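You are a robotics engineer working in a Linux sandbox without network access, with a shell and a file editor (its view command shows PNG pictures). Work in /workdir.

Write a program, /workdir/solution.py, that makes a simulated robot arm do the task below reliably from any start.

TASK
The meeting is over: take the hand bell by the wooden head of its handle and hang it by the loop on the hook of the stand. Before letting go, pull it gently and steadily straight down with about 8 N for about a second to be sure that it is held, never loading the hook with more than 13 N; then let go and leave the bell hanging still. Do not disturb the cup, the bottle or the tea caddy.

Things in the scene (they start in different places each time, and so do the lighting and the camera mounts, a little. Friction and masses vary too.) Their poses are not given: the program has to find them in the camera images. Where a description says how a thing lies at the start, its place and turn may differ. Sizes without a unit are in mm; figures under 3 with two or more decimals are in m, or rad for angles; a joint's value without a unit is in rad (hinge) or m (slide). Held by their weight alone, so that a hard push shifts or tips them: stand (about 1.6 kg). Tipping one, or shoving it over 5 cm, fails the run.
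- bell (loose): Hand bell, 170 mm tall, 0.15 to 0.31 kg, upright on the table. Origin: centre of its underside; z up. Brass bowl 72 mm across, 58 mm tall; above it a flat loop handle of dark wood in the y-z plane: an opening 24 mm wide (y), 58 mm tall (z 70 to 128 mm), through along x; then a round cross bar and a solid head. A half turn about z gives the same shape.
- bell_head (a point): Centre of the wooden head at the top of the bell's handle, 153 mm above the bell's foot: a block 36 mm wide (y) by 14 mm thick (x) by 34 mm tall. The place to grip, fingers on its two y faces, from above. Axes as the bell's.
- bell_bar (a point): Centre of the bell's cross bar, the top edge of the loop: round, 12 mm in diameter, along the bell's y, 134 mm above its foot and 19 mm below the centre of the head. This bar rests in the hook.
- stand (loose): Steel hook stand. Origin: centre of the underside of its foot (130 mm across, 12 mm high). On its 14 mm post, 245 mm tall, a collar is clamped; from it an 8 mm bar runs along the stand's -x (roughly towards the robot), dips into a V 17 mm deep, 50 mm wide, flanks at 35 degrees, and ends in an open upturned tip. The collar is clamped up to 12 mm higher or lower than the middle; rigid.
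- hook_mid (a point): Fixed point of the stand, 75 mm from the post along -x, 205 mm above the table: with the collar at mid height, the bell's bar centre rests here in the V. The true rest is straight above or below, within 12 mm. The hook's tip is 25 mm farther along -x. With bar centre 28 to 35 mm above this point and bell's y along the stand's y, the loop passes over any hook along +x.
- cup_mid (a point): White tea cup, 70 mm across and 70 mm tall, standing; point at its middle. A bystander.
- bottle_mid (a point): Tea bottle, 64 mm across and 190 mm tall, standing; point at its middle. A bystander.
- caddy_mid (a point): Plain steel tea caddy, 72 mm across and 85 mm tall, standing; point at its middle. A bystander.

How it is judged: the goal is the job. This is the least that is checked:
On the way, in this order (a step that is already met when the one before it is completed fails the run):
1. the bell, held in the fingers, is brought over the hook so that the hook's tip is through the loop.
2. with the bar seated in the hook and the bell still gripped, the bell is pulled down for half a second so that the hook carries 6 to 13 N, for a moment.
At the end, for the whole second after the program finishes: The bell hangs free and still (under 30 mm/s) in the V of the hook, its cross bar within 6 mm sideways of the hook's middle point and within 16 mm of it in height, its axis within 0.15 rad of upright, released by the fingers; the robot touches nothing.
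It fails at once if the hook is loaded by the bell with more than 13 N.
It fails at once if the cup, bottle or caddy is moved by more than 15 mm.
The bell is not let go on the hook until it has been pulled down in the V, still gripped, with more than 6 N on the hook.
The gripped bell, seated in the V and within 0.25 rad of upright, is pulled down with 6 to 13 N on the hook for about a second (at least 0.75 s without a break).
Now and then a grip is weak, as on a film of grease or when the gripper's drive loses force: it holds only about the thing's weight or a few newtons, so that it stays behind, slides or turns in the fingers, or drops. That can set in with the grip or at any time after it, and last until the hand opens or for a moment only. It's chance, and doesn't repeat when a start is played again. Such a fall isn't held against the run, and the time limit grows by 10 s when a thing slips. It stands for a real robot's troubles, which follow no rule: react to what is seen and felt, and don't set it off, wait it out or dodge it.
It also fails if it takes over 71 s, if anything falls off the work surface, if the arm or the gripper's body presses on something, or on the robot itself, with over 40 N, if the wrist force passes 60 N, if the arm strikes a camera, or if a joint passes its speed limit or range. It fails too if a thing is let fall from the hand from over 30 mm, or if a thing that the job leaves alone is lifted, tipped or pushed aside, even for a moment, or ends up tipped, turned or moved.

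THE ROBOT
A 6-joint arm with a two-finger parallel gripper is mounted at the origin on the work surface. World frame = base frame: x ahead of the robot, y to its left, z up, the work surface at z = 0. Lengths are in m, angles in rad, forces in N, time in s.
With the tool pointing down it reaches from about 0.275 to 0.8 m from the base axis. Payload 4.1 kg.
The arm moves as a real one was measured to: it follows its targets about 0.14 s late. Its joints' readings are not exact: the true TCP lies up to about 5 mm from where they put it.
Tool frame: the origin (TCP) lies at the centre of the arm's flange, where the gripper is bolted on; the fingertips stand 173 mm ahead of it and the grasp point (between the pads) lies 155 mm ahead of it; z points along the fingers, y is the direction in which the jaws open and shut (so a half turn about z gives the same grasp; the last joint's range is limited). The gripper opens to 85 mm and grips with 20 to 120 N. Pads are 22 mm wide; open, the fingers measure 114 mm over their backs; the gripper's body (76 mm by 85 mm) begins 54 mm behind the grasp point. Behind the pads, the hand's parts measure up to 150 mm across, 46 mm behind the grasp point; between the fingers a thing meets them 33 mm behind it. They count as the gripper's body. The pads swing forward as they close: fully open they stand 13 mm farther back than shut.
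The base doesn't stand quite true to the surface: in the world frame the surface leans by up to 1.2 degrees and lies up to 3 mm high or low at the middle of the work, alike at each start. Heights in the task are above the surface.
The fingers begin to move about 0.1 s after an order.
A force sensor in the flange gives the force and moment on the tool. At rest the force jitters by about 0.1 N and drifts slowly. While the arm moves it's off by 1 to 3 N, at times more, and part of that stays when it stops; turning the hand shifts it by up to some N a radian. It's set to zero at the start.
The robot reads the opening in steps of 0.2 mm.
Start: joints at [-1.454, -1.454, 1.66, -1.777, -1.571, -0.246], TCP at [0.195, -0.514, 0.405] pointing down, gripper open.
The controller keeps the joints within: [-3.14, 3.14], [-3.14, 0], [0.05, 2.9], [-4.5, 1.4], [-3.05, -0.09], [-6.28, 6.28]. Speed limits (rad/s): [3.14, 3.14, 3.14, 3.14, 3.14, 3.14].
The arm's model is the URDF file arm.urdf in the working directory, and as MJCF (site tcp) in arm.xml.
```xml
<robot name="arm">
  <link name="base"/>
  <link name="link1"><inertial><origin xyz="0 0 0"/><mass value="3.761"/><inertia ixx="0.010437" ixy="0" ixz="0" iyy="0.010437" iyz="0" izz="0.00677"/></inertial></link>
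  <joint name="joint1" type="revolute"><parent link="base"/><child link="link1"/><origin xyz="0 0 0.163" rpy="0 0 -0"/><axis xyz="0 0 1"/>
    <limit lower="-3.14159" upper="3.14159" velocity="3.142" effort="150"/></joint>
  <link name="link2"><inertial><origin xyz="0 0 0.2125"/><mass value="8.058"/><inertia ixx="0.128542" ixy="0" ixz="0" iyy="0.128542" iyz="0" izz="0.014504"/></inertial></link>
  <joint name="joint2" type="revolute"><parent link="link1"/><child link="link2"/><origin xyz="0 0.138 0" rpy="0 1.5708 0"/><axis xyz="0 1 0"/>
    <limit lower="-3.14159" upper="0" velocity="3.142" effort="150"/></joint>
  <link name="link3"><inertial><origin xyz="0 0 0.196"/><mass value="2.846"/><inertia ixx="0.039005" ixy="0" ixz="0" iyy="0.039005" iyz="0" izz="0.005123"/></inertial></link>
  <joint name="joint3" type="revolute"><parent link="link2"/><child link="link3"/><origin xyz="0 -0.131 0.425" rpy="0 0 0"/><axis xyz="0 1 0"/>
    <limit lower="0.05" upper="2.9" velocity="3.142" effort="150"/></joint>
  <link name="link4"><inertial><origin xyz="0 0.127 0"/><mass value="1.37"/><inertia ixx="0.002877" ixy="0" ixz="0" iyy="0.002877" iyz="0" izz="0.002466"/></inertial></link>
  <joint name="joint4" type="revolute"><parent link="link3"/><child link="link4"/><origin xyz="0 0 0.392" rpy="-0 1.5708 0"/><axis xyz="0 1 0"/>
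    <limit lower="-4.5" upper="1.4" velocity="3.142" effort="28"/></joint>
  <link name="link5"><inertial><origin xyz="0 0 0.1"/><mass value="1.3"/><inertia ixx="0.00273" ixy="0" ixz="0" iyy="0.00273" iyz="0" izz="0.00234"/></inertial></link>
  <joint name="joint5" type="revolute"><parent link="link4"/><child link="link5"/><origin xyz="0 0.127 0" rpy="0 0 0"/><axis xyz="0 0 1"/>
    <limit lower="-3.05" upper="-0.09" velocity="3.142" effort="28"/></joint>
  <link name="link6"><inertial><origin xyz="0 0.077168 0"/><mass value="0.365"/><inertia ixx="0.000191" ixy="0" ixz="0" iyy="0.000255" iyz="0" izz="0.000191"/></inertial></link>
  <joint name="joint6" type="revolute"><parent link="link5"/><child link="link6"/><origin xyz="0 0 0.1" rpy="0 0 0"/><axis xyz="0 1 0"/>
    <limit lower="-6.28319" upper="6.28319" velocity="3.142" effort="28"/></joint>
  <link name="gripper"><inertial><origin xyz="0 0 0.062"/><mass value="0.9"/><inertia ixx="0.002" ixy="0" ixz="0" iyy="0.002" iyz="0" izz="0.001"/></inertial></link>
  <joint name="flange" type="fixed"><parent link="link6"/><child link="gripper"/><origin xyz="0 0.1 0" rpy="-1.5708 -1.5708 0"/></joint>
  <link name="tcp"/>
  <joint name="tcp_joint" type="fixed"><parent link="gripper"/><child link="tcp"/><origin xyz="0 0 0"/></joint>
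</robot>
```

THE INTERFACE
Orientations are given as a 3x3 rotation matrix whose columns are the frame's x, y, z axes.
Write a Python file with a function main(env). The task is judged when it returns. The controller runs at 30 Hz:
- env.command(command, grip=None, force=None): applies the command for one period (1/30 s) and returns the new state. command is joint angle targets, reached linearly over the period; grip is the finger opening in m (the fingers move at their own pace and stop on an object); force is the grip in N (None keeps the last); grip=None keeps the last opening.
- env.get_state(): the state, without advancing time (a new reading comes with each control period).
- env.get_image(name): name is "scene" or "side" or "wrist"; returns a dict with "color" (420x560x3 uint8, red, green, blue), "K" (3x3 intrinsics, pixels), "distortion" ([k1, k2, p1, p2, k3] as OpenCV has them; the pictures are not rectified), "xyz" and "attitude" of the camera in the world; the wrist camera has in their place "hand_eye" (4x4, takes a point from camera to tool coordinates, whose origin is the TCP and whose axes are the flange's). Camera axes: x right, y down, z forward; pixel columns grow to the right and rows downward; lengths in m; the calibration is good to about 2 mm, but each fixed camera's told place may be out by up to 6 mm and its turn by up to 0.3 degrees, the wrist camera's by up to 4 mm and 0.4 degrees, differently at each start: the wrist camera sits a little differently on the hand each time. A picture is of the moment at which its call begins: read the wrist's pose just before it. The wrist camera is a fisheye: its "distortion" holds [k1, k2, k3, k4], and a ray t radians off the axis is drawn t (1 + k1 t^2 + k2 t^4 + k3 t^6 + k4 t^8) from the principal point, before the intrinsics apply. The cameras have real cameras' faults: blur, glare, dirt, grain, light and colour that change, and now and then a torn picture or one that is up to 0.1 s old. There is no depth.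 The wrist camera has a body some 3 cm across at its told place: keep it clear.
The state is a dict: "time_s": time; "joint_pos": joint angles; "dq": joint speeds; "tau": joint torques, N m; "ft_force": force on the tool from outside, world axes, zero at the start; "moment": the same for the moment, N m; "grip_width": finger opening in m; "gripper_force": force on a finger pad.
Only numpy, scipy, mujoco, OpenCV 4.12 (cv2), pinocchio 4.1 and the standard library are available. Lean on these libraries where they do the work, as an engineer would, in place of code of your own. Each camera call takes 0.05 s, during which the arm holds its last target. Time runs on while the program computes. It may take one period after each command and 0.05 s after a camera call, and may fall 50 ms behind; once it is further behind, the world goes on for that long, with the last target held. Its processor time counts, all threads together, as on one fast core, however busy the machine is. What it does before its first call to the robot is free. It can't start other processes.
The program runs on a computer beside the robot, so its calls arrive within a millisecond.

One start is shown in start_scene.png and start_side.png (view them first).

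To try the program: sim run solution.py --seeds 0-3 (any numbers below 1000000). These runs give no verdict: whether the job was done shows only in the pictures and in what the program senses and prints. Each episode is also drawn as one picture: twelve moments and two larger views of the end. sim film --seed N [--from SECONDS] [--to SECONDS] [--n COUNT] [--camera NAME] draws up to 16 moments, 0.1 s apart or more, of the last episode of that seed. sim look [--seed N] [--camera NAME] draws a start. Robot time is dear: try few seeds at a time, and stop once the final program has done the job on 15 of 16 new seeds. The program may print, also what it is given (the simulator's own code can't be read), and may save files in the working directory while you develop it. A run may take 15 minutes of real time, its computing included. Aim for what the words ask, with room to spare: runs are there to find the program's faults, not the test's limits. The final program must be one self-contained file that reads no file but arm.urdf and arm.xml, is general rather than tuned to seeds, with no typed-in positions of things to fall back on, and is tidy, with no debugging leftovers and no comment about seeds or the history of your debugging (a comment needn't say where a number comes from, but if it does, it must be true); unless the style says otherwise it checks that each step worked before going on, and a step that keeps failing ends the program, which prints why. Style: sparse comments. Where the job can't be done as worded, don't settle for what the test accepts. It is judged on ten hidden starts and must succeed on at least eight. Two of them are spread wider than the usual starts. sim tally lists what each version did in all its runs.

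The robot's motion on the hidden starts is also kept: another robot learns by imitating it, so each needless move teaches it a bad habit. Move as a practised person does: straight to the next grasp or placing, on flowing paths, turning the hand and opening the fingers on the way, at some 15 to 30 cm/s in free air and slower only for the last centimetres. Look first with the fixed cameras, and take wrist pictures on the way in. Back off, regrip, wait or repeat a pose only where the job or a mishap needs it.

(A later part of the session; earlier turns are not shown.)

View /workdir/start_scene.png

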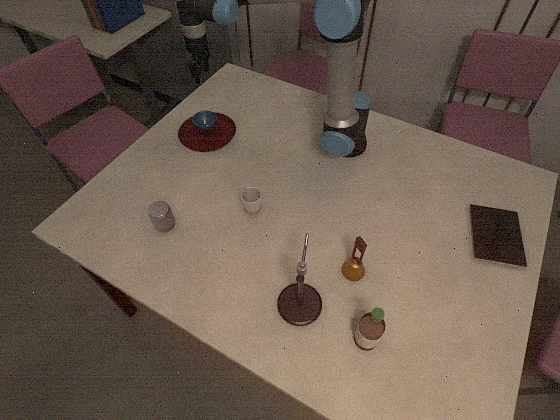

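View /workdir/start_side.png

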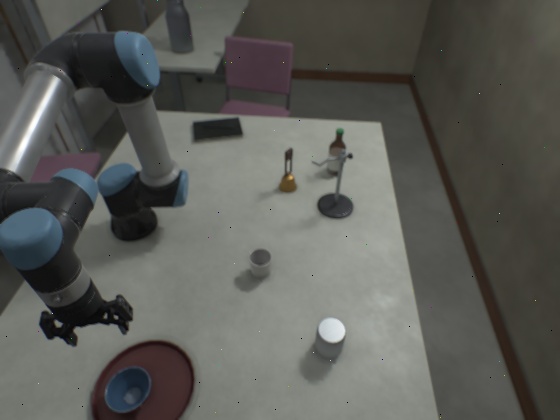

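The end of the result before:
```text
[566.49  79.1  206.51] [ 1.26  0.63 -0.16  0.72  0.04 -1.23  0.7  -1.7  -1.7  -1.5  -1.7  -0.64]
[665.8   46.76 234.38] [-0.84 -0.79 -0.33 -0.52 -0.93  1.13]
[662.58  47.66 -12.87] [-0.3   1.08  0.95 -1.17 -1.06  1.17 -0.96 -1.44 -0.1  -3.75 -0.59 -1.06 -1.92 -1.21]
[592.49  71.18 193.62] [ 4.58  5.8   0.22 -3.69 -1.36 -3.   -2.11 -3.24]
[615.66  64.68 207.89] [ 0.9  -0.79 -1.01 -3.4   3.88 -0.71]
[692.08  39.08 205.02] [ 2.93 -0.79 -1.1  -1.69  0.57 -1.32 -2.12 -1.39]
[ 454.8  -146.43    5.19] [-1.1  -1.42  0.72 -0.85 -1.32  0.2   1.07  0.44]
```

```bash
cd /workdir; cat > dev/shape.py <<'E'
import sys,pickle; sys.path.insert(0,'dev')
from fit import *
np.set_printoptions(precision=2,suppress=True,linewidth=200)
def outl(parts,eye,step):
    z=unit(np.mean([p.mean(0) for p in parts],0)-eye); x=unit(np.cross(z,[.6,.8,0])); B=np.stack([x,np.cross(z,x),z],1)
    I,Jx,T,N,own,planes=[],[],[],[],[],[];o=0
    for i,v in enumerate(parts):
        c=(v-eye)@B
        h=cv2.convexHull((c[:,:2]/c[:,2:]*1000).astype(np.float32),returnPoints=False)[:,0];a=v[h]
        d=np.roll(a,-1,0)-a; n=unit(np.cross(d,a-eye)); L=np.linalg.norm(d,axis=1); end=np.cumsum(L)
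        s=np.arange(.0005,end[-1],step*c[:,2].mean()); k=np.searchsorted(end,s)
        I.append(o+h[k]);Jx.append(o+np.roll(h,-1)[k]);T.append(1-(end[k]-s)/L[k]);N.append(n[k]);own.append(np.full(len(k),i));planes.append(n);o+=len(v)
    I,Jx,T,N,own=map(np.concatenate,(I,Jx,T,N,own));W=np.vstack(parts);P=W[I]+(W[Jx]-W[I])*T[:,None]
    ray=unit(P-eye)+.006*N
    k=~np.array([((ray@n.T).max(1)<0)&(own!=i) for i,n in enumerate(planes)]).any(0)
    return I[k],Jx[k],T[k],N[k]
shots,pics,log,b,s=pickle.load(open('data/expl.pkl','rb'))
V=[View(p[3],p[2]) for p in pics if p[0]=='still']+[View(x) for x in shots]
P0=dict(sx=(663,20),sy=(47,20),sz=(-10,20),sa=(0,20),sb=(0,20),syaw=(-315,100),bx=(455,20),by=(-146,20),bz=(-5,20),byaw=(560,200),
 vz=(198,10),vx=(-75,.01),tx=(-100,3),tz=(17.5,3),kx=(-50,3),kz=(17.5,3),cr=(13,3),c0=(-12,4),c1=(12,4),n0=(24,4),n1=(35,4),nr=(9,3),pt=(245,.01),fh=(9,3),ft=(62,3),rr=(4,1),pr=(7,1),fr=(65,.01),
 r0=(36,.01),r1=(22,4),z1=(46,4),ry=(15.5,2),ryr=(3.5,1),bev=(1.5,1),hw=(36,1),ht=(14,1),hz=(153,.01),rz0=(62,3),z0=(2,2))
names=list(P0);x0=np.array([P0[n][0] for n in names]+[0]*(6+6*len(V)),float)
sig=np.array([P0[n][1] for n in names]+[2.5]*3+[4]*3+[.7,.7,.7,1.5,1.5,1.5]*8+[4,4,4,3,3,3]*2)
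def model(x):
    class p:pass
    for n,v in zip(names,x):setattr(p,n,v)
    h=p.vz+p.kz
    st=[np.vstack([rod([0,0,0],[0,0,p.fh],p.fr,n=48),rod([0,0,0],[0,0,12],p.ft,n=48)]),rod([0,0,12],[0,0,p.pt],p.pr),rod([0,0,h+p.c0],[0,0,h+p.c1],p.cr),rod([0,0,h],[p.kx,0,h],p.rr),rod([p.kx,0,h],[p.vx,0,p.vz],p.rr),
      np.vstack([rod([p.vx,0,p.vz],[p.tx,0,p.vz+p.tz],p.rr),rod([p.tx-2,0,p.vz+p.tz+1.4],[p.tx-3.1,0,p.vz+p.tz+2.2],3.2,1.3)]),rod([p.n0,0,h],[p.n1,0,h],p.nr),rod([0,0,h],[p.n1,0,h],3)]
    be=[np.vstack([rod([0,0,p.z0],[0,0,p.z1],p.r0,p.r1,n=48),rod([0,0,0],[0,0,58],35,10,48)]),box(np.array([0,0,p.hz]),[p.ht,p.hw,34],p.bev),rod([0,-18,134],[0,18,134],6),rod([0,-17,66],[0,17,66],4)]+[rod([0,k*p.ry,p.rz0],[0,k*p.ry,136],p.ryr) for k in(-1,1)]
    T=Rotation.from_rotvec([p.sa/1e3,p.sb/1e3,0]).as_matrix()
    return [v@(T@rz(p.syaw/1e3)).T+np.array([p.sx,p.sy,p.sz])/1e3 for v in st],[v@(T@rz(p.byaw/1e3)).T+np.array([p.bx,p.by,p.bz])/1e3 for v in be]
n0=len(names)
def warp(x,i,P):
    v=V[i]; e=(x[n0+6+6*i:n0+12+6*i]+(x[n0:n0+6] if i<8 else 0))/1e3
    c=(P-v.p)@v.R; c=c-e[:3]-np.cross(e[3:],c); return c@v.R.T+v.p
x=x0.copy()
for it,L in enumerate([6,6,5,4,4,3,3,2,2,2,2]):
    obs=[];m=model(x)
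    for i,v in enumerate(V):
        for o in(0,1):
            g=cv2.GaussianBlur(v.color.astype(np.float32)@np.float32([0,.6,.4] if o else [.25,.5,.25]),(0,0),.7)
            I,J,T,N=outl(m[o],v.p,.008);W=np.vstack(m[o]);P=warp(x,i,W[I]+(W[J]-W[I])*T[:,None]);uv=v.project(P);n=unit(v.project(P+N*1e-4)-uv)
            t=np.arange(-L,L+.01,.25);pr=np.gradient(sample(g,uv[:,None]+n[:,None]*t[:,None]),axis=1);k=pr.argmax(1)
            ok=(k>0)&(k<len(t)-1)&(pr.max(1)>1)&(uv>3).all(1)&(np.linalg.norm(uv-[280,210],axis=1)<260)
            obs.append((i,o,I[ok],J[ok],T[ok],n[ok],(uv+n*t[k][:,None])[ok]))
    def res(x):
        Ws=[np.vstack(a) for a in model(x)]
        return np.concatenate([((V[i].project(warp(x,i,Ws[o][I]+(Ws[o][J]-Ws[o][I])*T[:,None]))-uv)*n).sum(1) for i,o,I,J,T,n,uv in obs])
    r=res(x);Jm=np.array([(res(x+e*.01)-r)/.01 for e in np.eye(len(x))]).T;w=1/(1+(r/(L/4))**2)
    H=Jm.T@(Jm*w[:,None])+np.diag(sig**-2.)
    x-=np.linalg.solve(H,Jm.T@(w*r)+(x-x0)/sig**2);print(np.median(abs(r)))
print({n:'%.1f±%.1f'%(v,s) for n,v,s in zip(names,x,np.sqrt(np.diag(np.linalg.inv(H))))});print(x[n0:].reshape(-1,6))
ims=[]
for i,o in [(3,0),(4,0),(5,0),(7,0),(8,0),(9,0),(1,1),(2,1),(4,1),(5,1),(8,1),(9,1)]:
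    m=model(x)[o];I,J,T,N=outl(m,V[i].p,.008);W=np.vstack(m);ims.append(draw(V[i],warp(x,i,W[I]+(W[J]-W[I])*T[:,None])))
sheet(ims,'pics/z.png')
E
python dev/shape.py
```

View /workdir/pics/z.png

```text
1.0000000000000222
0.25000000000002315
0.25000000000000444
0.2500000000000027
0.25000000000000216
0.25000000000000056
0.2499999999999995
0.24999999999999817
0.24999999999999845
0.2499999999999986
0.24999999999999814
{'sx': '664.3±0.5', 'sy': '47.8±0.5', 'sz': '-4.4±2.2', 'sa': '3.8±1.1', 'sb': '4.5±1.0', 'syaw': '-320.9±2.0', 'bx': '456.8±0.5', 'by': '-144.7±0.6', 'bz': '-3.8±2.1', 'byaw': '490.3±6.8', 'vz': '196.2±0.6', 'vx': '-75.0±0.0', 'tx': '-100.1±0.3', 'tz': '17.3±0.5', 'kx': '-50.5±0.4', 'kz': '17.5±0.4', 'cr': '12.8±0.1', 'c0': '-13.0±0.5', 'c1': '12.8±0.7', 'n0': '22.3±0.2', 'n1': '31.4±0.2', 'nr': '9.6±0.1', 'pt': '245.0±0.0', 'fh': '5.6±0.7', 'ft': '62.2±0.4', 'rr': '3.9±0.0', 'pr': '6.7±0.1', 'fr': '65.0±0.0', 'r0': '36.0±0.0', 'r1': '20.1±0.6', 'z1': '50.4±1.4', 'ry': '16.1±0.1', 'ryr': '3.7±0.1', 'bev': '2.2±0.3', 'hw': '35.5±0.3', 'ht': '13.8±0.3', 'hz': '153.0±0.0', 'rz0': '63.6±1.7', 'z0': '0.2±0.5'}
[[ 0.01 -3.53  0.83  0.43 -3.8   1.66]
 [-0.16  0.29  0.2  -0.08 -0.69 -0.16]
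 [ 0.16 -0.16  0.1  -0.5  -0.83 -0.81]
 [-0.16 -0.42  0.45  0.6  -0.72  0.24]
 [ 0.19  0.22  0.39 -0.69  0.    0.3 ]
 [ 0.07 -0.01  0.19 -0.18  0.52  0.04]
 [-0.34 -0.02 -0.76  1.21  0.58 -0.04]
 [ 0.12  0.11 -0.32 -0.25  0.75  0.12]
 [ 0.12 -0.28 -0.17 -0.06 -0.15  0.53]
 [-0.24  0.41 -4.12 -0.79 -3.97 -1.37]
 [-0.99 -0.1  -2.01 -1.43 -0.56  0.43]]
```

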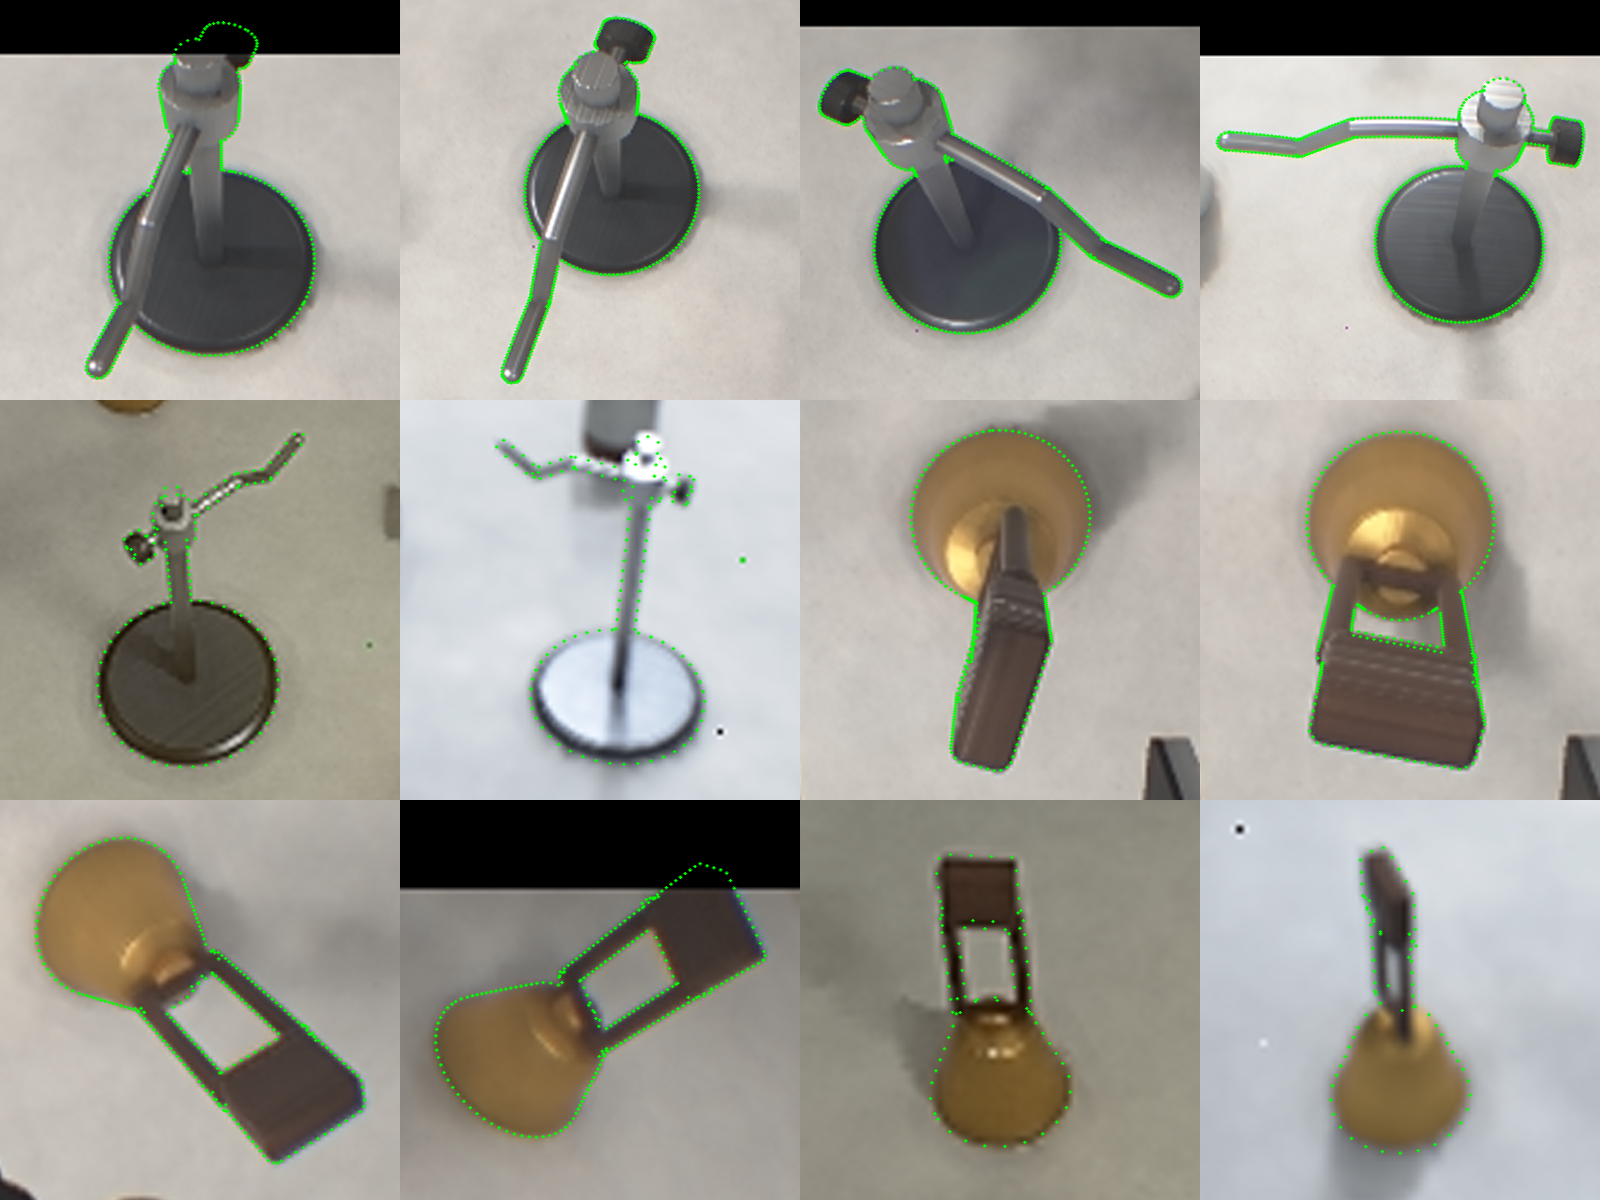

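```bash
cd /workdir; cat > dev/p1.py <<'E'
"""Hang the hand bell on the stand's hook, prove it with a pull, and let go."""
import copy

import cv2
import mujoco
import numpy as np
from scipy.ndimage import gaussian_filter1d

cv2.setNumThreads(1)

DT = 1 / 30
X, Y, UP = np.eye(3)
REACH = 0.155             # flange to grasp point
HEAD_HEIGHT = 0.153
BAR = -0.019 * UP         # from the centre of the head, which is the bell's origin here
REST = np.array([-0.075, 0, 0.205])


class Failure(Exception):
    pass


def unit(v):
    return v / np.linalg.norm(v, axis=-1, keepdims=True)


def cross(a, b):
    return a[..., [1, 2, 0]] * b[..., [2, 0, 1]] - a[..., [2, 0, 1]] * b[..., [1, 2, 0]]


def turn(rotvec):
    return cv2.Rodrigues(np.asarray(rotvec, float))[0]


def rotvec(R):
    return Rotation.from_matrix(R).as_rotvec()


def heading(v):
    return np.arctan2(v[1], v[0])


def wrap(angle, period=2 * np.pi):
    return (angle + period / 2) % period - period / 2


# Shapes are unions of convex parts, each given by its vertices; sizes in mm.

def rod(a, b, ra, rb=None, sides=12):
    a, b = np.array(a, float), np.array(b, float)
    axis = unit(b - a)
    u = unit(np.cross(axis, [0.3, 0.5, 0.8]))
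    t = np.arange(sides)[:, None] * 2 * np.pi / sides
    circle = np.cos(t) * u + np.sin(t) * np.cross(axis, u)
    return np.vstack([a + ra * circle, b + (rb or ra) * circle]) / 1000


def box(centre, size, bevel=0):
    corners = np.array(list(np.ndindex(2, 2, 2))) * 2 - 1
    insets = bevel * (1 - np.eye(3)) if bevel else [0]
    return np.vstack([centre + corners * (np.divide(size, 2) - i) for i in insets]) / 1000


BELL = [part - HEAD_HEIGHT * UP for part in (
    np.vstack([rod([0, 0, 0], [0, 0, 50], 36, 20, 32), rod([0, 0, 50], [0, 0, 58], 10)]),
    box([0, 0, 153], [14, 36, 34], 2.2),
    rod([0, -18, 134], [0, 18, 134], 6),
    rod([0, -17, 66], [0, 17, 66], 4),
    rod([0, -16, 63], [0, -16, 136], 3.9),
    rod([0, 16, 63], [0, 16, 136], 3.9))]
STAND = [
    np.vstack([rod([0, 0, 0], [0, 0, 6], 65, 65, 40), rod([0, 0, 6], [0, 0, 12], 62, 62, 40)]),
    rod([0, 0, 12], [0, 0, 245], 7),
    rod([0, 0, 197.3], [0, 0, 223.3], 13),
    rod([22, 0, 210.3], [31.5, 0, 210.3], 9.8),
    rod([22, 0, 210.3], [-50, 0, 210.3], 4),
    rod([-50, 0, 210.3], [-75, 0, 192.8], 4),
    np.vstack([rod([-75, 0, 192.8], [-100, 0, 210.3], 4),
               rod([-102, 0, 211.7], [-103.1, 0, 212.5], 3.2, 1.3)])]
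FIRST_COLLAR_PART = 2


def hand_shape(opening):
    """The two pads, then the links and the body behind them."""
    half = opening * 500
    tip = 173 - 13 * (opening / 0.085) ** 2
    pads = [box([0, s * (half + 3.7), tip - 19], [22, 7.4, 38]) for s in (-1, 1)]
    links = [box([0, s * (half + 16), tip - 58], [42, 44, 52]) for s in (-1, 1)]
    return pads + links + [box([0, 0, 86], [78, 130, 32])]


def contour(part, eye):
    """Corners of a convex part's outline, its edges, and their outward normals."""
    rays = part - eye
    z = unit(rays.sum(0))
    x = unit(cross(z, np.array([0.6, 0.8, 0.0])))
    flat = rays @ np.array([x, cross(z, x)]).T / (rays @ z)[:, None]
    hull = cv2.convexHull(np.float32(flat * 1000), returnPoints=False)[:, 0]
    corners = part[hull]
    edges = part[np.append(hull[1:], hull[0])] - corners
    return corners, edges, unit(cross(edges, corners - eye))


def outline(contours, masks, eye, spacing):
    """Points, normals and part numbers along the outline, where nothing else overlaps it."""
    points, normals, owners = [], [], []
    for i, (corners, edges, planes) in enumerate(contours):
        lengths = np.linalg.norm(edges, axis=1)
        ends = np.cumsum(lengths)
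        s = np.arange(1e-4, ends[-1], spacing * np.linalg.norm(corners[0] - eye))
        k = np.searchsorted(ends, s)
        points.append(corners[k] + edges[k] * (1 - (ends[k] - s) / lengths[k])[:, None])
        normals.append(planes[k])
        owners.append(np.full(len(k), i))
    points, normals, owners = map(np.concatenate, (points, normals, owners))
    rays = unit(points - eye) + 0.005 * normals
    free = np.ones(len(points), bool)
    for i, (_, _, planes) in enumerate(contours + masks):
        free &= ((planes @ rays.T).max(0) > (0 if i < len(contours) else 0.006)) | (owners == i)
    return points[free], normals[free], owners[free]


def sample(image, pixels):
    return cv2.remap(image, np.float32(pixels), None, cv2.INTER_LINEAR, borderMode=cv2.BORDER_REPLICATE)


class View:
    """A picture, with the hand's pose, twist and opening when it was taken."""

    def __init__(self, camera, shot, hand, twist, opening):
        self.camera, self.shot, self.hand, self.twist, self.opening = camera, shot, hand, twist, opening
        grey = cv2.transform(np.float32(shot["color"]), np.array([[0.1, 0.55, 0.35]]))
        self.grey = cv2.GaussianBlur(grey, (0, 0), 0.7)

    def project(self, points, pose):
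        R, p = pose
        x, y, z = np.moveaxis((points - p) @ R, -1, 0)
        K, k = np.asarray(self.shot["K"]), self.shot["distortion"]
        if self.camera == "wrist":
            r = np.hypot(x, y) + 1e-12
            t = np.arctan2(r, z)
            gain = t * np.polyval([k[3], k[2], k[1], k[0], 1], t * t) / r
            u, v = x * gain, y * gain
        else:
            x, y = x / z, y / z
            r = x * x + y * y
            gain = np.polyval([k[4], k[1], k[0], 1], r)
            u = x * gain + 2 * k[2] * x * y + k[3] * (r + 2 * x * x)
            v = y * gain + 2 * k[3] * x * y + k[2] * (r + 2 * y * y)
        return np.stack([u * K[0, 0] + K[0, 2], v * K[1, 1] + K[1, 2]], -1)


class Scene:
    """Kalman filter over the bell, the stand and the camera mounts, fed by outlines in the pictures."""

    SLOTS = {name: slice(6 * i, 6 * i + 6)
             for i, name in enumerate(["bell", "stand", "scene", "side", "wrist", "arm"])}
    AGE, COLLAR, SIZE = 36, 37, 38
    DRAWS = np.random.default_rng(0).standard_normal((4, 200, SIZE))

    def __init__(self, views):
        self.poses = {name: (np.eye(3), np.zeros(3)) for name in self.SLOTS}
        self.cov = np.eye(self.SIZE) * 1e-12
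        self.cov[self.COLLAR, self.COLLAR] = 0.008 ** 2
        self.collar, self.age, self.held, self.known = 0.0, 0.0, False, ()
        for view in views:
            if view.camera == "wrist":
                mount = np.array(view.shot["hand_eye"])
                self.place("wrist", mount[:3, :3], mount[:3, 3], [0.0025] * 3 + [0.004] * 3)
            else:
                self.place(view.camera, view.shot["attitude"], view.shot["xyz"], [0.004] * 6)

    def fork(self):
        other = copy.copy(self)
        other.poses, other.cov = dict(self.poses), self.cov.copy()
        return other

    def adopt(self, other):
        vars(self).update(vars(other))

    def place(self, name, R, p, spread):
        slot = self.SLOTS[name]
        self.poses[name] = np.array(R), np.array(p)
        self.cov[slot] = self.cov[:, slot] = 0
        self.cov[slot, slot] = np.diag(np.square(spread))
        if name in ("bell", "stand") and name not in self.known:
            self.known += (name,)
        return self

    def loosen(self, name, spread):
        slot = self.SLOTS[name]
        self.cov[slot, slot] += np.diag(np.square(spread))

    def rest(self):
        """Where the centre of the bell's bar lies when it is seated."""
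        R, p = self.poses["stand"]
        return p + R @ (REST + self.collar * UP)

    def on_hand(self, name):
        return name in ("wrist", "pads") or (name == "bell" and self.held)

    def parent(self, name, view):
        if not self.on_hand(name):
            return np.eye(3), np.zeros(3)
        (R, p), (dR, dp), past = view.hand, self.poses["arm"], -self.age * view.twist
        return turn(past[3:]) @ dR @ R, p + dp + past[:3]

    def pose(self, name, view):
        (R, p), (r, t) = self.parent(name, view), self.poses.get(name, (np.eye(3), np.zeros(3)))
        return R @ r, p + R @ t

    def parts(self, name, view):
        if name == "stand":
            parts = [v + (i >= FIRST_COLLAR_PART) * self.collar * UP for i, v in enumerate(STAND)]
        else:
            parts = BELL if name == "bell" else hand_shape(view.opening)
        R, p = self.pose(name, view)
        return [v @ R.T + p for v in parts]

    def moved(self, step):
        other = self.fork()
        for name, slot in self.SLOTS.items():
            (R, p), d = self.poses[name], step[slot]
            other.poses[name] = turn(d[3:]) @ R, p + d[:3]
        other.age, other.collar = self.age + step[self.AGE], self.collar + step[self.COLLAR]
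        return other

    def masks(self, name, view):
        eye = self.pose(view.camera, view)[1]
        parts = self.parts("pads", view)[2 * (name == "pads"):]
        parts += [part for other in self.known if other != name for part in self.parts(other, view)]
        return [contour(part, eye) for part in parts]

    def probe(self, name, view, masks, offsets):
        """Edge strength across each outline point, and how each state moves that point (pixels)."""
        camera = self.pose(view.camera, view)
        parts = self.parts(name, view)[:2 if name == "pads" else None]
        points, normals, owners = outline([contour(part, camera[1]) for part in parts], masks,
                                          camera[1], 0.014 if view.camera == "wrist" else 0.005)
        pixels, beside = view.project(np.array([points, points + 1e-4 * normals]), camera)
        middle = np.array(view.grey.shape[::-1]) / 2
        inside = (abs(pixels - middle) < middle - 4).all(1)
        if view.camera == "wrist":
            inside &= np.linalg.norm(pixels - middle, axis=1) < 0.9 * middle[0]
        if not inside.any():
            return np.zeros((0, len(offsets))), np.zeros((0, self.SIZE))
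        points, normals, owners, pixels, beside = (a[inside] for a in (points, normals, owners, pixels, beside))
        across = unit(beside - pixels)[:, None]
        line, along = pixels[:, None] + across * offsets[:, None], across[..., ::-1] * [1, -1]
        profile = sum(sample(view.grey, line + s * along) for s in (-1.2, 0, 1.2)) / 3
        slope = np.gradient(profile, offsets[1] - offsets[0], axis=1) / (profile.max(1, keepdims=True) + 15)
        slope = np.maximum(slope, -0.3 * slope if name == "stand" else 0)

        def rigid(body):
            R, centre = self.parent(body, view)[0], self.pose(body, view)[1]
            return np.hstack([normals @ R, cross(points - centre, normals) @ R])

        J = np.zeros((len(points), self.SIZE))
        J[:, self.SLOTS[view.camera]] = -rigid(view.camera)
        if name != "pads":
            J[:, self.SLOTS[name]] = rigid(name)
        if name == "stand":
            J[:, self.COLLAR] = normals[:, 2] * (owners >= FIRST_COLLAR_PART)
        carried = np.hstack([normals, cross(points - view.hand[1], normals)])
        carried *= self.on_hand(name) - self.on_hand(view.camera)
        J[:, self.SLOTS["arm"]], J[:, self.AGE] = carried, -carried @ view.twist
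        return slope / (slope + 0.04), J * np.linalg.norm(beside - pixels, axis=1, keepdims=True) / 1e-4

    def search(self, strength, J, offsets):
        """Cross-entropy search for the step that lays the outline on the strongest edges."""
        root = np.linalg.cholesky(self.cov)
        _, gains, modes = np.linalg.svd(J @ root, full_matrices=False)
        modes = modes[:7]
        shift = np.float32(J @ root @ modes.T / (offsets[1] - offsets[0]))
        mean, spread = np.zeros(7), np.eye(7) * 1.2
        rows = np.arange(len(J)) * len(offsets)
        for draws in self.DRAWS:
            z = mean + draws[:, :7] @ spread.T
            moves = np.float32(z) @ shift.T
            field = gaussian_filter1d(strength, np.clip(0.35 * moves.std(0).mean(), 0.7, 8), axis=1)
            index = np.clip(moves + len(offsets) / 2, 0, len(offsets) - 1).astype(int)
            score = field.ravel()[rows + index].mean(1)
            best = z[np.argsort(-score * np.exp(-0.005 * (z * z).sum(1)))[:16]]
            mean = best.mean(0)
            spread = np.linalg.cholesky(np.cov(best.T) + 0.05 * spread @ spread.T)
        return root @ modes.T @ mean

    def fitted(self, name, views, widths=(24, 3, 2)):
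        """The scene refitted to one thing's outline, and the share of it that lies on edges."""
        prior = self.fork().place("arm", np.eye(3), np.zeros(3), [0.0005] * 3 + [0.0015] * 3)
        prior.age = prior.cov[self.AGE] = prior.cov[:, self.AGE] = 0
        prior.cov[self.AGE, self.AGE] = 0.04 ** 2
        information = np.linalg.inv(prior.cov)
        masks = [prior.masks(name, view) for view in views]
        step = np.zeros(self.SIZE)
        for width in widths:
            offsets, now = np.arange(-width, width + 0.1, 0.5), prior.moved(step)
            strength, J = map(np.vstack, zip(*[now.probe(name, v, m, offsets) for v, m in zip(views, masks)]))
            if len(J) < 20:
                return self, 0.0
            if width > 5:
                step = prior.search(strength, J, offsets)
                continue
            k = (strength * (1 - 0.3 * (offsets / width) ** 2))[:, 1:-1].argmax(1) + 1
            a, b, c = (strength[np.arange(len(k)), k + i] for i in (-1, 0, 1))
            edge = offsets[k] + 0.5 * np.clip((c - a) / (2 * np.maximum(2 * b - a - c, 1e-4)), -1, 1) + J @ step
            for _ in range(4):
                miss = edge - J @ step
                weight = b ** 2 / (1 + (miss / (0.4 * width)) ** 2) ** 2
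                total = information + J.T @ (J * weight[:, None])
                step = np.linalg.solve(total, J.T @ (weight * edge))
        result = prior.moved(step)
        cov = np.linalg.inv(total)
        result.cov = (cov + cov.T) / 2
        result.dbg = len(J), step @ information @ step
        return result, np.mean(np.minimum(b / 0.6, 1) * np.exp(-0.5 * miss ** 2))

    def update(self, name, views, needed=0.55):
        result, quality = self.fitted(name, views)
        if quality > needed:
            self.adopt(result)
        return quality > needed

    def find(self, name, views, guesses, spread):
        """Adopt the best fit out of several guesses at a thing's pose, if it is a good one."""
        fits = [self.fork().place(name, R, p, spread).fitted(name, views, (10, 2)) for R, p in guesses]
        leaders = sorted(fits, key=lambda fit: -fit[1])[:2]
        fits = [self.fork().place(name, *s.poses[name], spread).fitted(name, views, (10, 3, 2)) for s, _ in leaders]
        result, quality = max(fits, key=lambda fit: fit[1])
        if quality > 0.45:
            self.adopt(result)
        return quality


CELL = 0.005
GRID = np.stack(np.meshgrid(np.arange(0.15, 0.9, CELL), np.arange(-0.55, 0.55, CELL), 0, indexing="ij"), -1)[:, :, 0]


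def survey(scene, views):
    """Rough places on the table of the brass bowl, the stand's foot and the bottle's green cap."""
    dx, dy = np.mgrid[-16:17, -16:17] * CELL
    radius = np.hypot(dx, dy) + 1e-9
    rim = np.exp(-0.5 * ((radius - 0.065) / 0.003) ** 2)
    rim /= rim.sum() * radius
    maps = dict(bell=1, stand=1, bottle=1)
    for view in views:
        image = cv2.medianBlur(view.shot["color"], 3)
        table = cv2.resize(cv2.medianBlur(image[::4, ::4], 21), image.shape[1::-1])
        r, g, b = cv2.split(np.log((np.float32(image) + 8) / (np.float32(table) + 8)))

        def level(feature, height, blur):
            pixels = view.project(GRID + height * UP, scene.poses[view.camera])
            return cv2.GaussianBlur(sample(feature, pixels), (0, 0), blur / CELL)

        grey = (r + g + b) / 3
        brass = np.clip(np.minimum(g - b, 2 * (r - g) + 0.1), 0, 0.4)
        maps["bell"] *= (0.03 + level(brass, 0.025, 0.014)) * (0.1 + level(np.clip(-grey, 0, 0.6), 0.15, 0.007))
        maps["bottle"] *= 0.02 + level(np.clip(g - np.maximum(r, b), 0, 0.3), 0.183, 0.007)
        gx, gy = np.gradient(level(grey, 0.008, 0.003))
        size = np.hypot(gx, gy) + 0.05
        ring = cv2.filter2D(gx / size, -1, rim * dx) + cv2.filter2D(gy / size, -1, rim * dy)
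        maps["stand"] *= 0.05 + np.maximum(ring, 0)
    return {name: GRID.reshape(-1, 3)[m.argmax()] for name, m in maps.items()}
E
sed -i 's/^from scipy.ndimage import gaussian_filter1d/&\nfrom scipy.spatial.transform import Rotation/' dev/p1.py
cat > dev/viz.py <<'E'
import cv2,numpy as np
def draw(S,sc,name,v,size=300,txt=''):
    cam=sc.pose(v.camera,v)
    P=S.outline([S.contour(p,cam[1]) for p in sc.parts(name,v)[:2 if name=='pads' else None]],sc.masks(name,v),cam[1],.012 if v.camera=='wrist' else .006)[0]
    if not len(P): return np.zeros((size,size,3),np.uint8)
    uv=v.project(P,cam); c=(uv.min(0)+uv.max(0))/2; r=max(np.ptp(uv,axis=0))/2+8; h=size/2; f=h/r
    A=np.array([[f,0,h-f*c[0]],[0,f,h-f*c[1]]]); im=cv2.warpAffine(v.shot['color'][...,::-1].copy(),A,(size,size),flags=cv2.INTER_CUBIC)
    im=np.clip(im*(220/max(np.percentile(im,90),20)),0,255).astype(np.uint8)
    for p in uv*f+A[:,2]: cv2.circle(im,(int(p[0]*16),int(p[1]*16)),14,(0,255,0),-1,cv2.LINE_AA,4)
    cv2.putText(im,txt,(3,14),0,.5,(0,0,255),1)
    return im
def sheet(ims,fn,n=6):
    ims=ims+[ims[0]*0]*(-len(ims)%n); cv2.imwrite(fn,np.vstack([np.hstack(ims[i:i+n]) for i in range(0,len(ims),n)]))
E
cat > dev/t3.py <<'E'
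import os; os.environ['OPENBLAS_NUM_THREADS']='1'
import sys,pickle,time; sys.path.insert(0,'dev')
import p1; from p1 import *; from viz import *
np.set_printoptions(precision=1,suppress=True,linewidth=200)
hand=(turn(-1.208*UP)@np.diag([1,-1,-1.]),np.array([.1952,-.5142,.4047]));ims=[];pads=[]
for s in range(20):
    d=pickle.load(open(f'data/start{s}.pkl','rb'))
    V=[View(c,dict(d[c][0],color=np.median([i['color'] for i in d[c]],0).astype(np.uint8)),hand,np.zeros(6),.0854) for c in('scene','side','wrist')]
    t=time.process_time()
    sc=Scene(V);pl=survey(sc,V[:2])
    m0=sc.poses['wrist'];sc,qp=sc.fitted('pads',V[2:])
    qs=sc.find('stand',V[:2],[(turn(a*UP),pl['stand']) for a in np.arange(-1.2,1.21,.2)],[.004,.004,.004,.01,.01,.08])
    qb=sc.find('bell',V[:2],[(turn(a*UP),pl['bell']+.153*UP) for a in np.arange(8)*np.pi/8],[.005,.005,.004,.01,.01,.2])
    print(s,'%.2f %.2f %.2f t=%.2f'%(qp,qs,qb,time.process_time()-t),(sc.poses['wrist'][1]-m0[1])@m0[0]*1e3,sc.poses['stand'][1]*1e3,'%.2f %.1f'%(heading(sc.poses['stand'][0][:,0]),sc.collar*1e3),sc.poses['bell'][1]*1e3,'%.2f'%heading(sc.poses['bell'][0][:,0]))
    ims+=[draw(p1,sc,n,v,200,str(s)) for n in('stand','bell') for v in V[:2]];pads.append(draw(p1,sc,'pads',V[2],800)[300:500])
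sheet(ims,'pics/z.png',8);sheet(pads[:10],'pics/w.png',2)
E
python dev/t3.py
```

View /workdir/pics/z.png

View /workdir/pics/w.png

```text
0 0.00 0.87 0.89 t=0.21 [0. 0. 0.] [674.   -1.9  -2.7] -0.38 7.2 [592.8 325.5 153.9] 1.30
1 0.00 0.86 0.95 t=0.22 [0. 0. 0.] [665.6 157.1  -6.2] 0.36 -2.9 [ 435.5 -227.8  148.5] 0.95
2 0.00 0.87 0.95 t=0.21 [0. 0. 0.] [663.4  47.9  -2.4] -0.33 0.4 [ 457.  -144.2  148.7] 0.46
3 0.00 0.91 0.93 t=0.22 [0. 0. 0.] [656.6 -84.2  -6.1] 0.07 -10.0 [441.1 262.7 148.6] 0.60
4 0.00 0.91 0.94 t=0.21 [0. 0. 0.] [592.1   9.1  -4.4] -0.33 3.2 [440.4 342.3 152. ] -0.32
5 0.00 0.84 0.88 t=0.22 [0. 0. 0.] [534.9 111.8  -3.9] -0.17 -9.8 [376.4 286.4 151.3] 2.02
6 0.00 0.87 0.94 t=0.22 [0. 0. 0.] [620.4  65.1  -2.8] -0.10 11.4 [ 418.8 -222.5  151.1] 2.29
7 0.00 0.88 0.94 t=0.22 [0. 0. 0.] [639.8  81.6  -5.3] -0.22 -3.7 [ 437.5 -116.8  150.5] 1.36
8 0.00 0.82 0.93 t=0.22 [0. 0. 0.] [612.9 120.7  -4.4] 0.23 7.4 [422.3 166.6 149.6] -3.00
9 0.00 0.90 0.90 t=0.22 [0. 0. 0.] [554.4 -71.   -4.4] 0.23 5.3 [ 494.4 -186.6  148.5] 2.19
10 0.00 0.92 0.91 t=0.22 [0. 0. 0.] [ 706.9 -135.4   -4.7] -0.28 0.9 [378.6 250.1 153.8] 2.10
11 0.00 0.81 0.91 t=0.22 [0. 0. 0.] [518.   -9.8  -2.9] -0.37 -8.2 [411.8 227.8 151.6] -3.14
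12 0.00 0.86 0.95 t=0.22 [0. 0. 0.] [687.  130.4  -5.1] -0.26 -2.9 [ 562.5 -269.2  148.2] 1.91
13 0.00 0.88 0.93 t=0.21 [0. 0. 0.] [587.7  83.9  -3.1] -0.19 -11.1 [499.4 324.6 151.8] 1.40
14 0.00 0.86 0.94 t=0.20 [0. 0. 0.] [614.7  36.5  -6.5] 0.29 4.5 [ 569.7 -109.9  147.8] 2.79
15 0.00 0.87 0.92 t=0.21 [0. 0. 0.] [585.9 106.3  -5.4] -0.37 2.1 [450.1 163.5 150. ] 1.72
16 0.00 0.89 0.95 t=0.22 [0. 0. 0.] [ 658.3 -109.5   -7.4] -0.12 3.3 [ 535.1 -247.1  144.7] 0.60
17 0.00 0.94 0.93 t=0.21 [0. 0. 0.] [ 672.5 -132.1   -5.7] -0.11 -5.6 [ 399.5 -298.9  150.7] 2.38
18 0.00 0.86 0.94 t=0.22 [0. 0. 0.] [640.5  23.9  -3.7] -0.34 10.9 [ 399.9 -198.8  148.7] 0.60
19 0.00 0.88 0.92 t=0.22 [0. 0. 0.] [661.1 100.2  -4.5] -0.35 -4.5 [465.3 -44.9 149.9] -0.86
```

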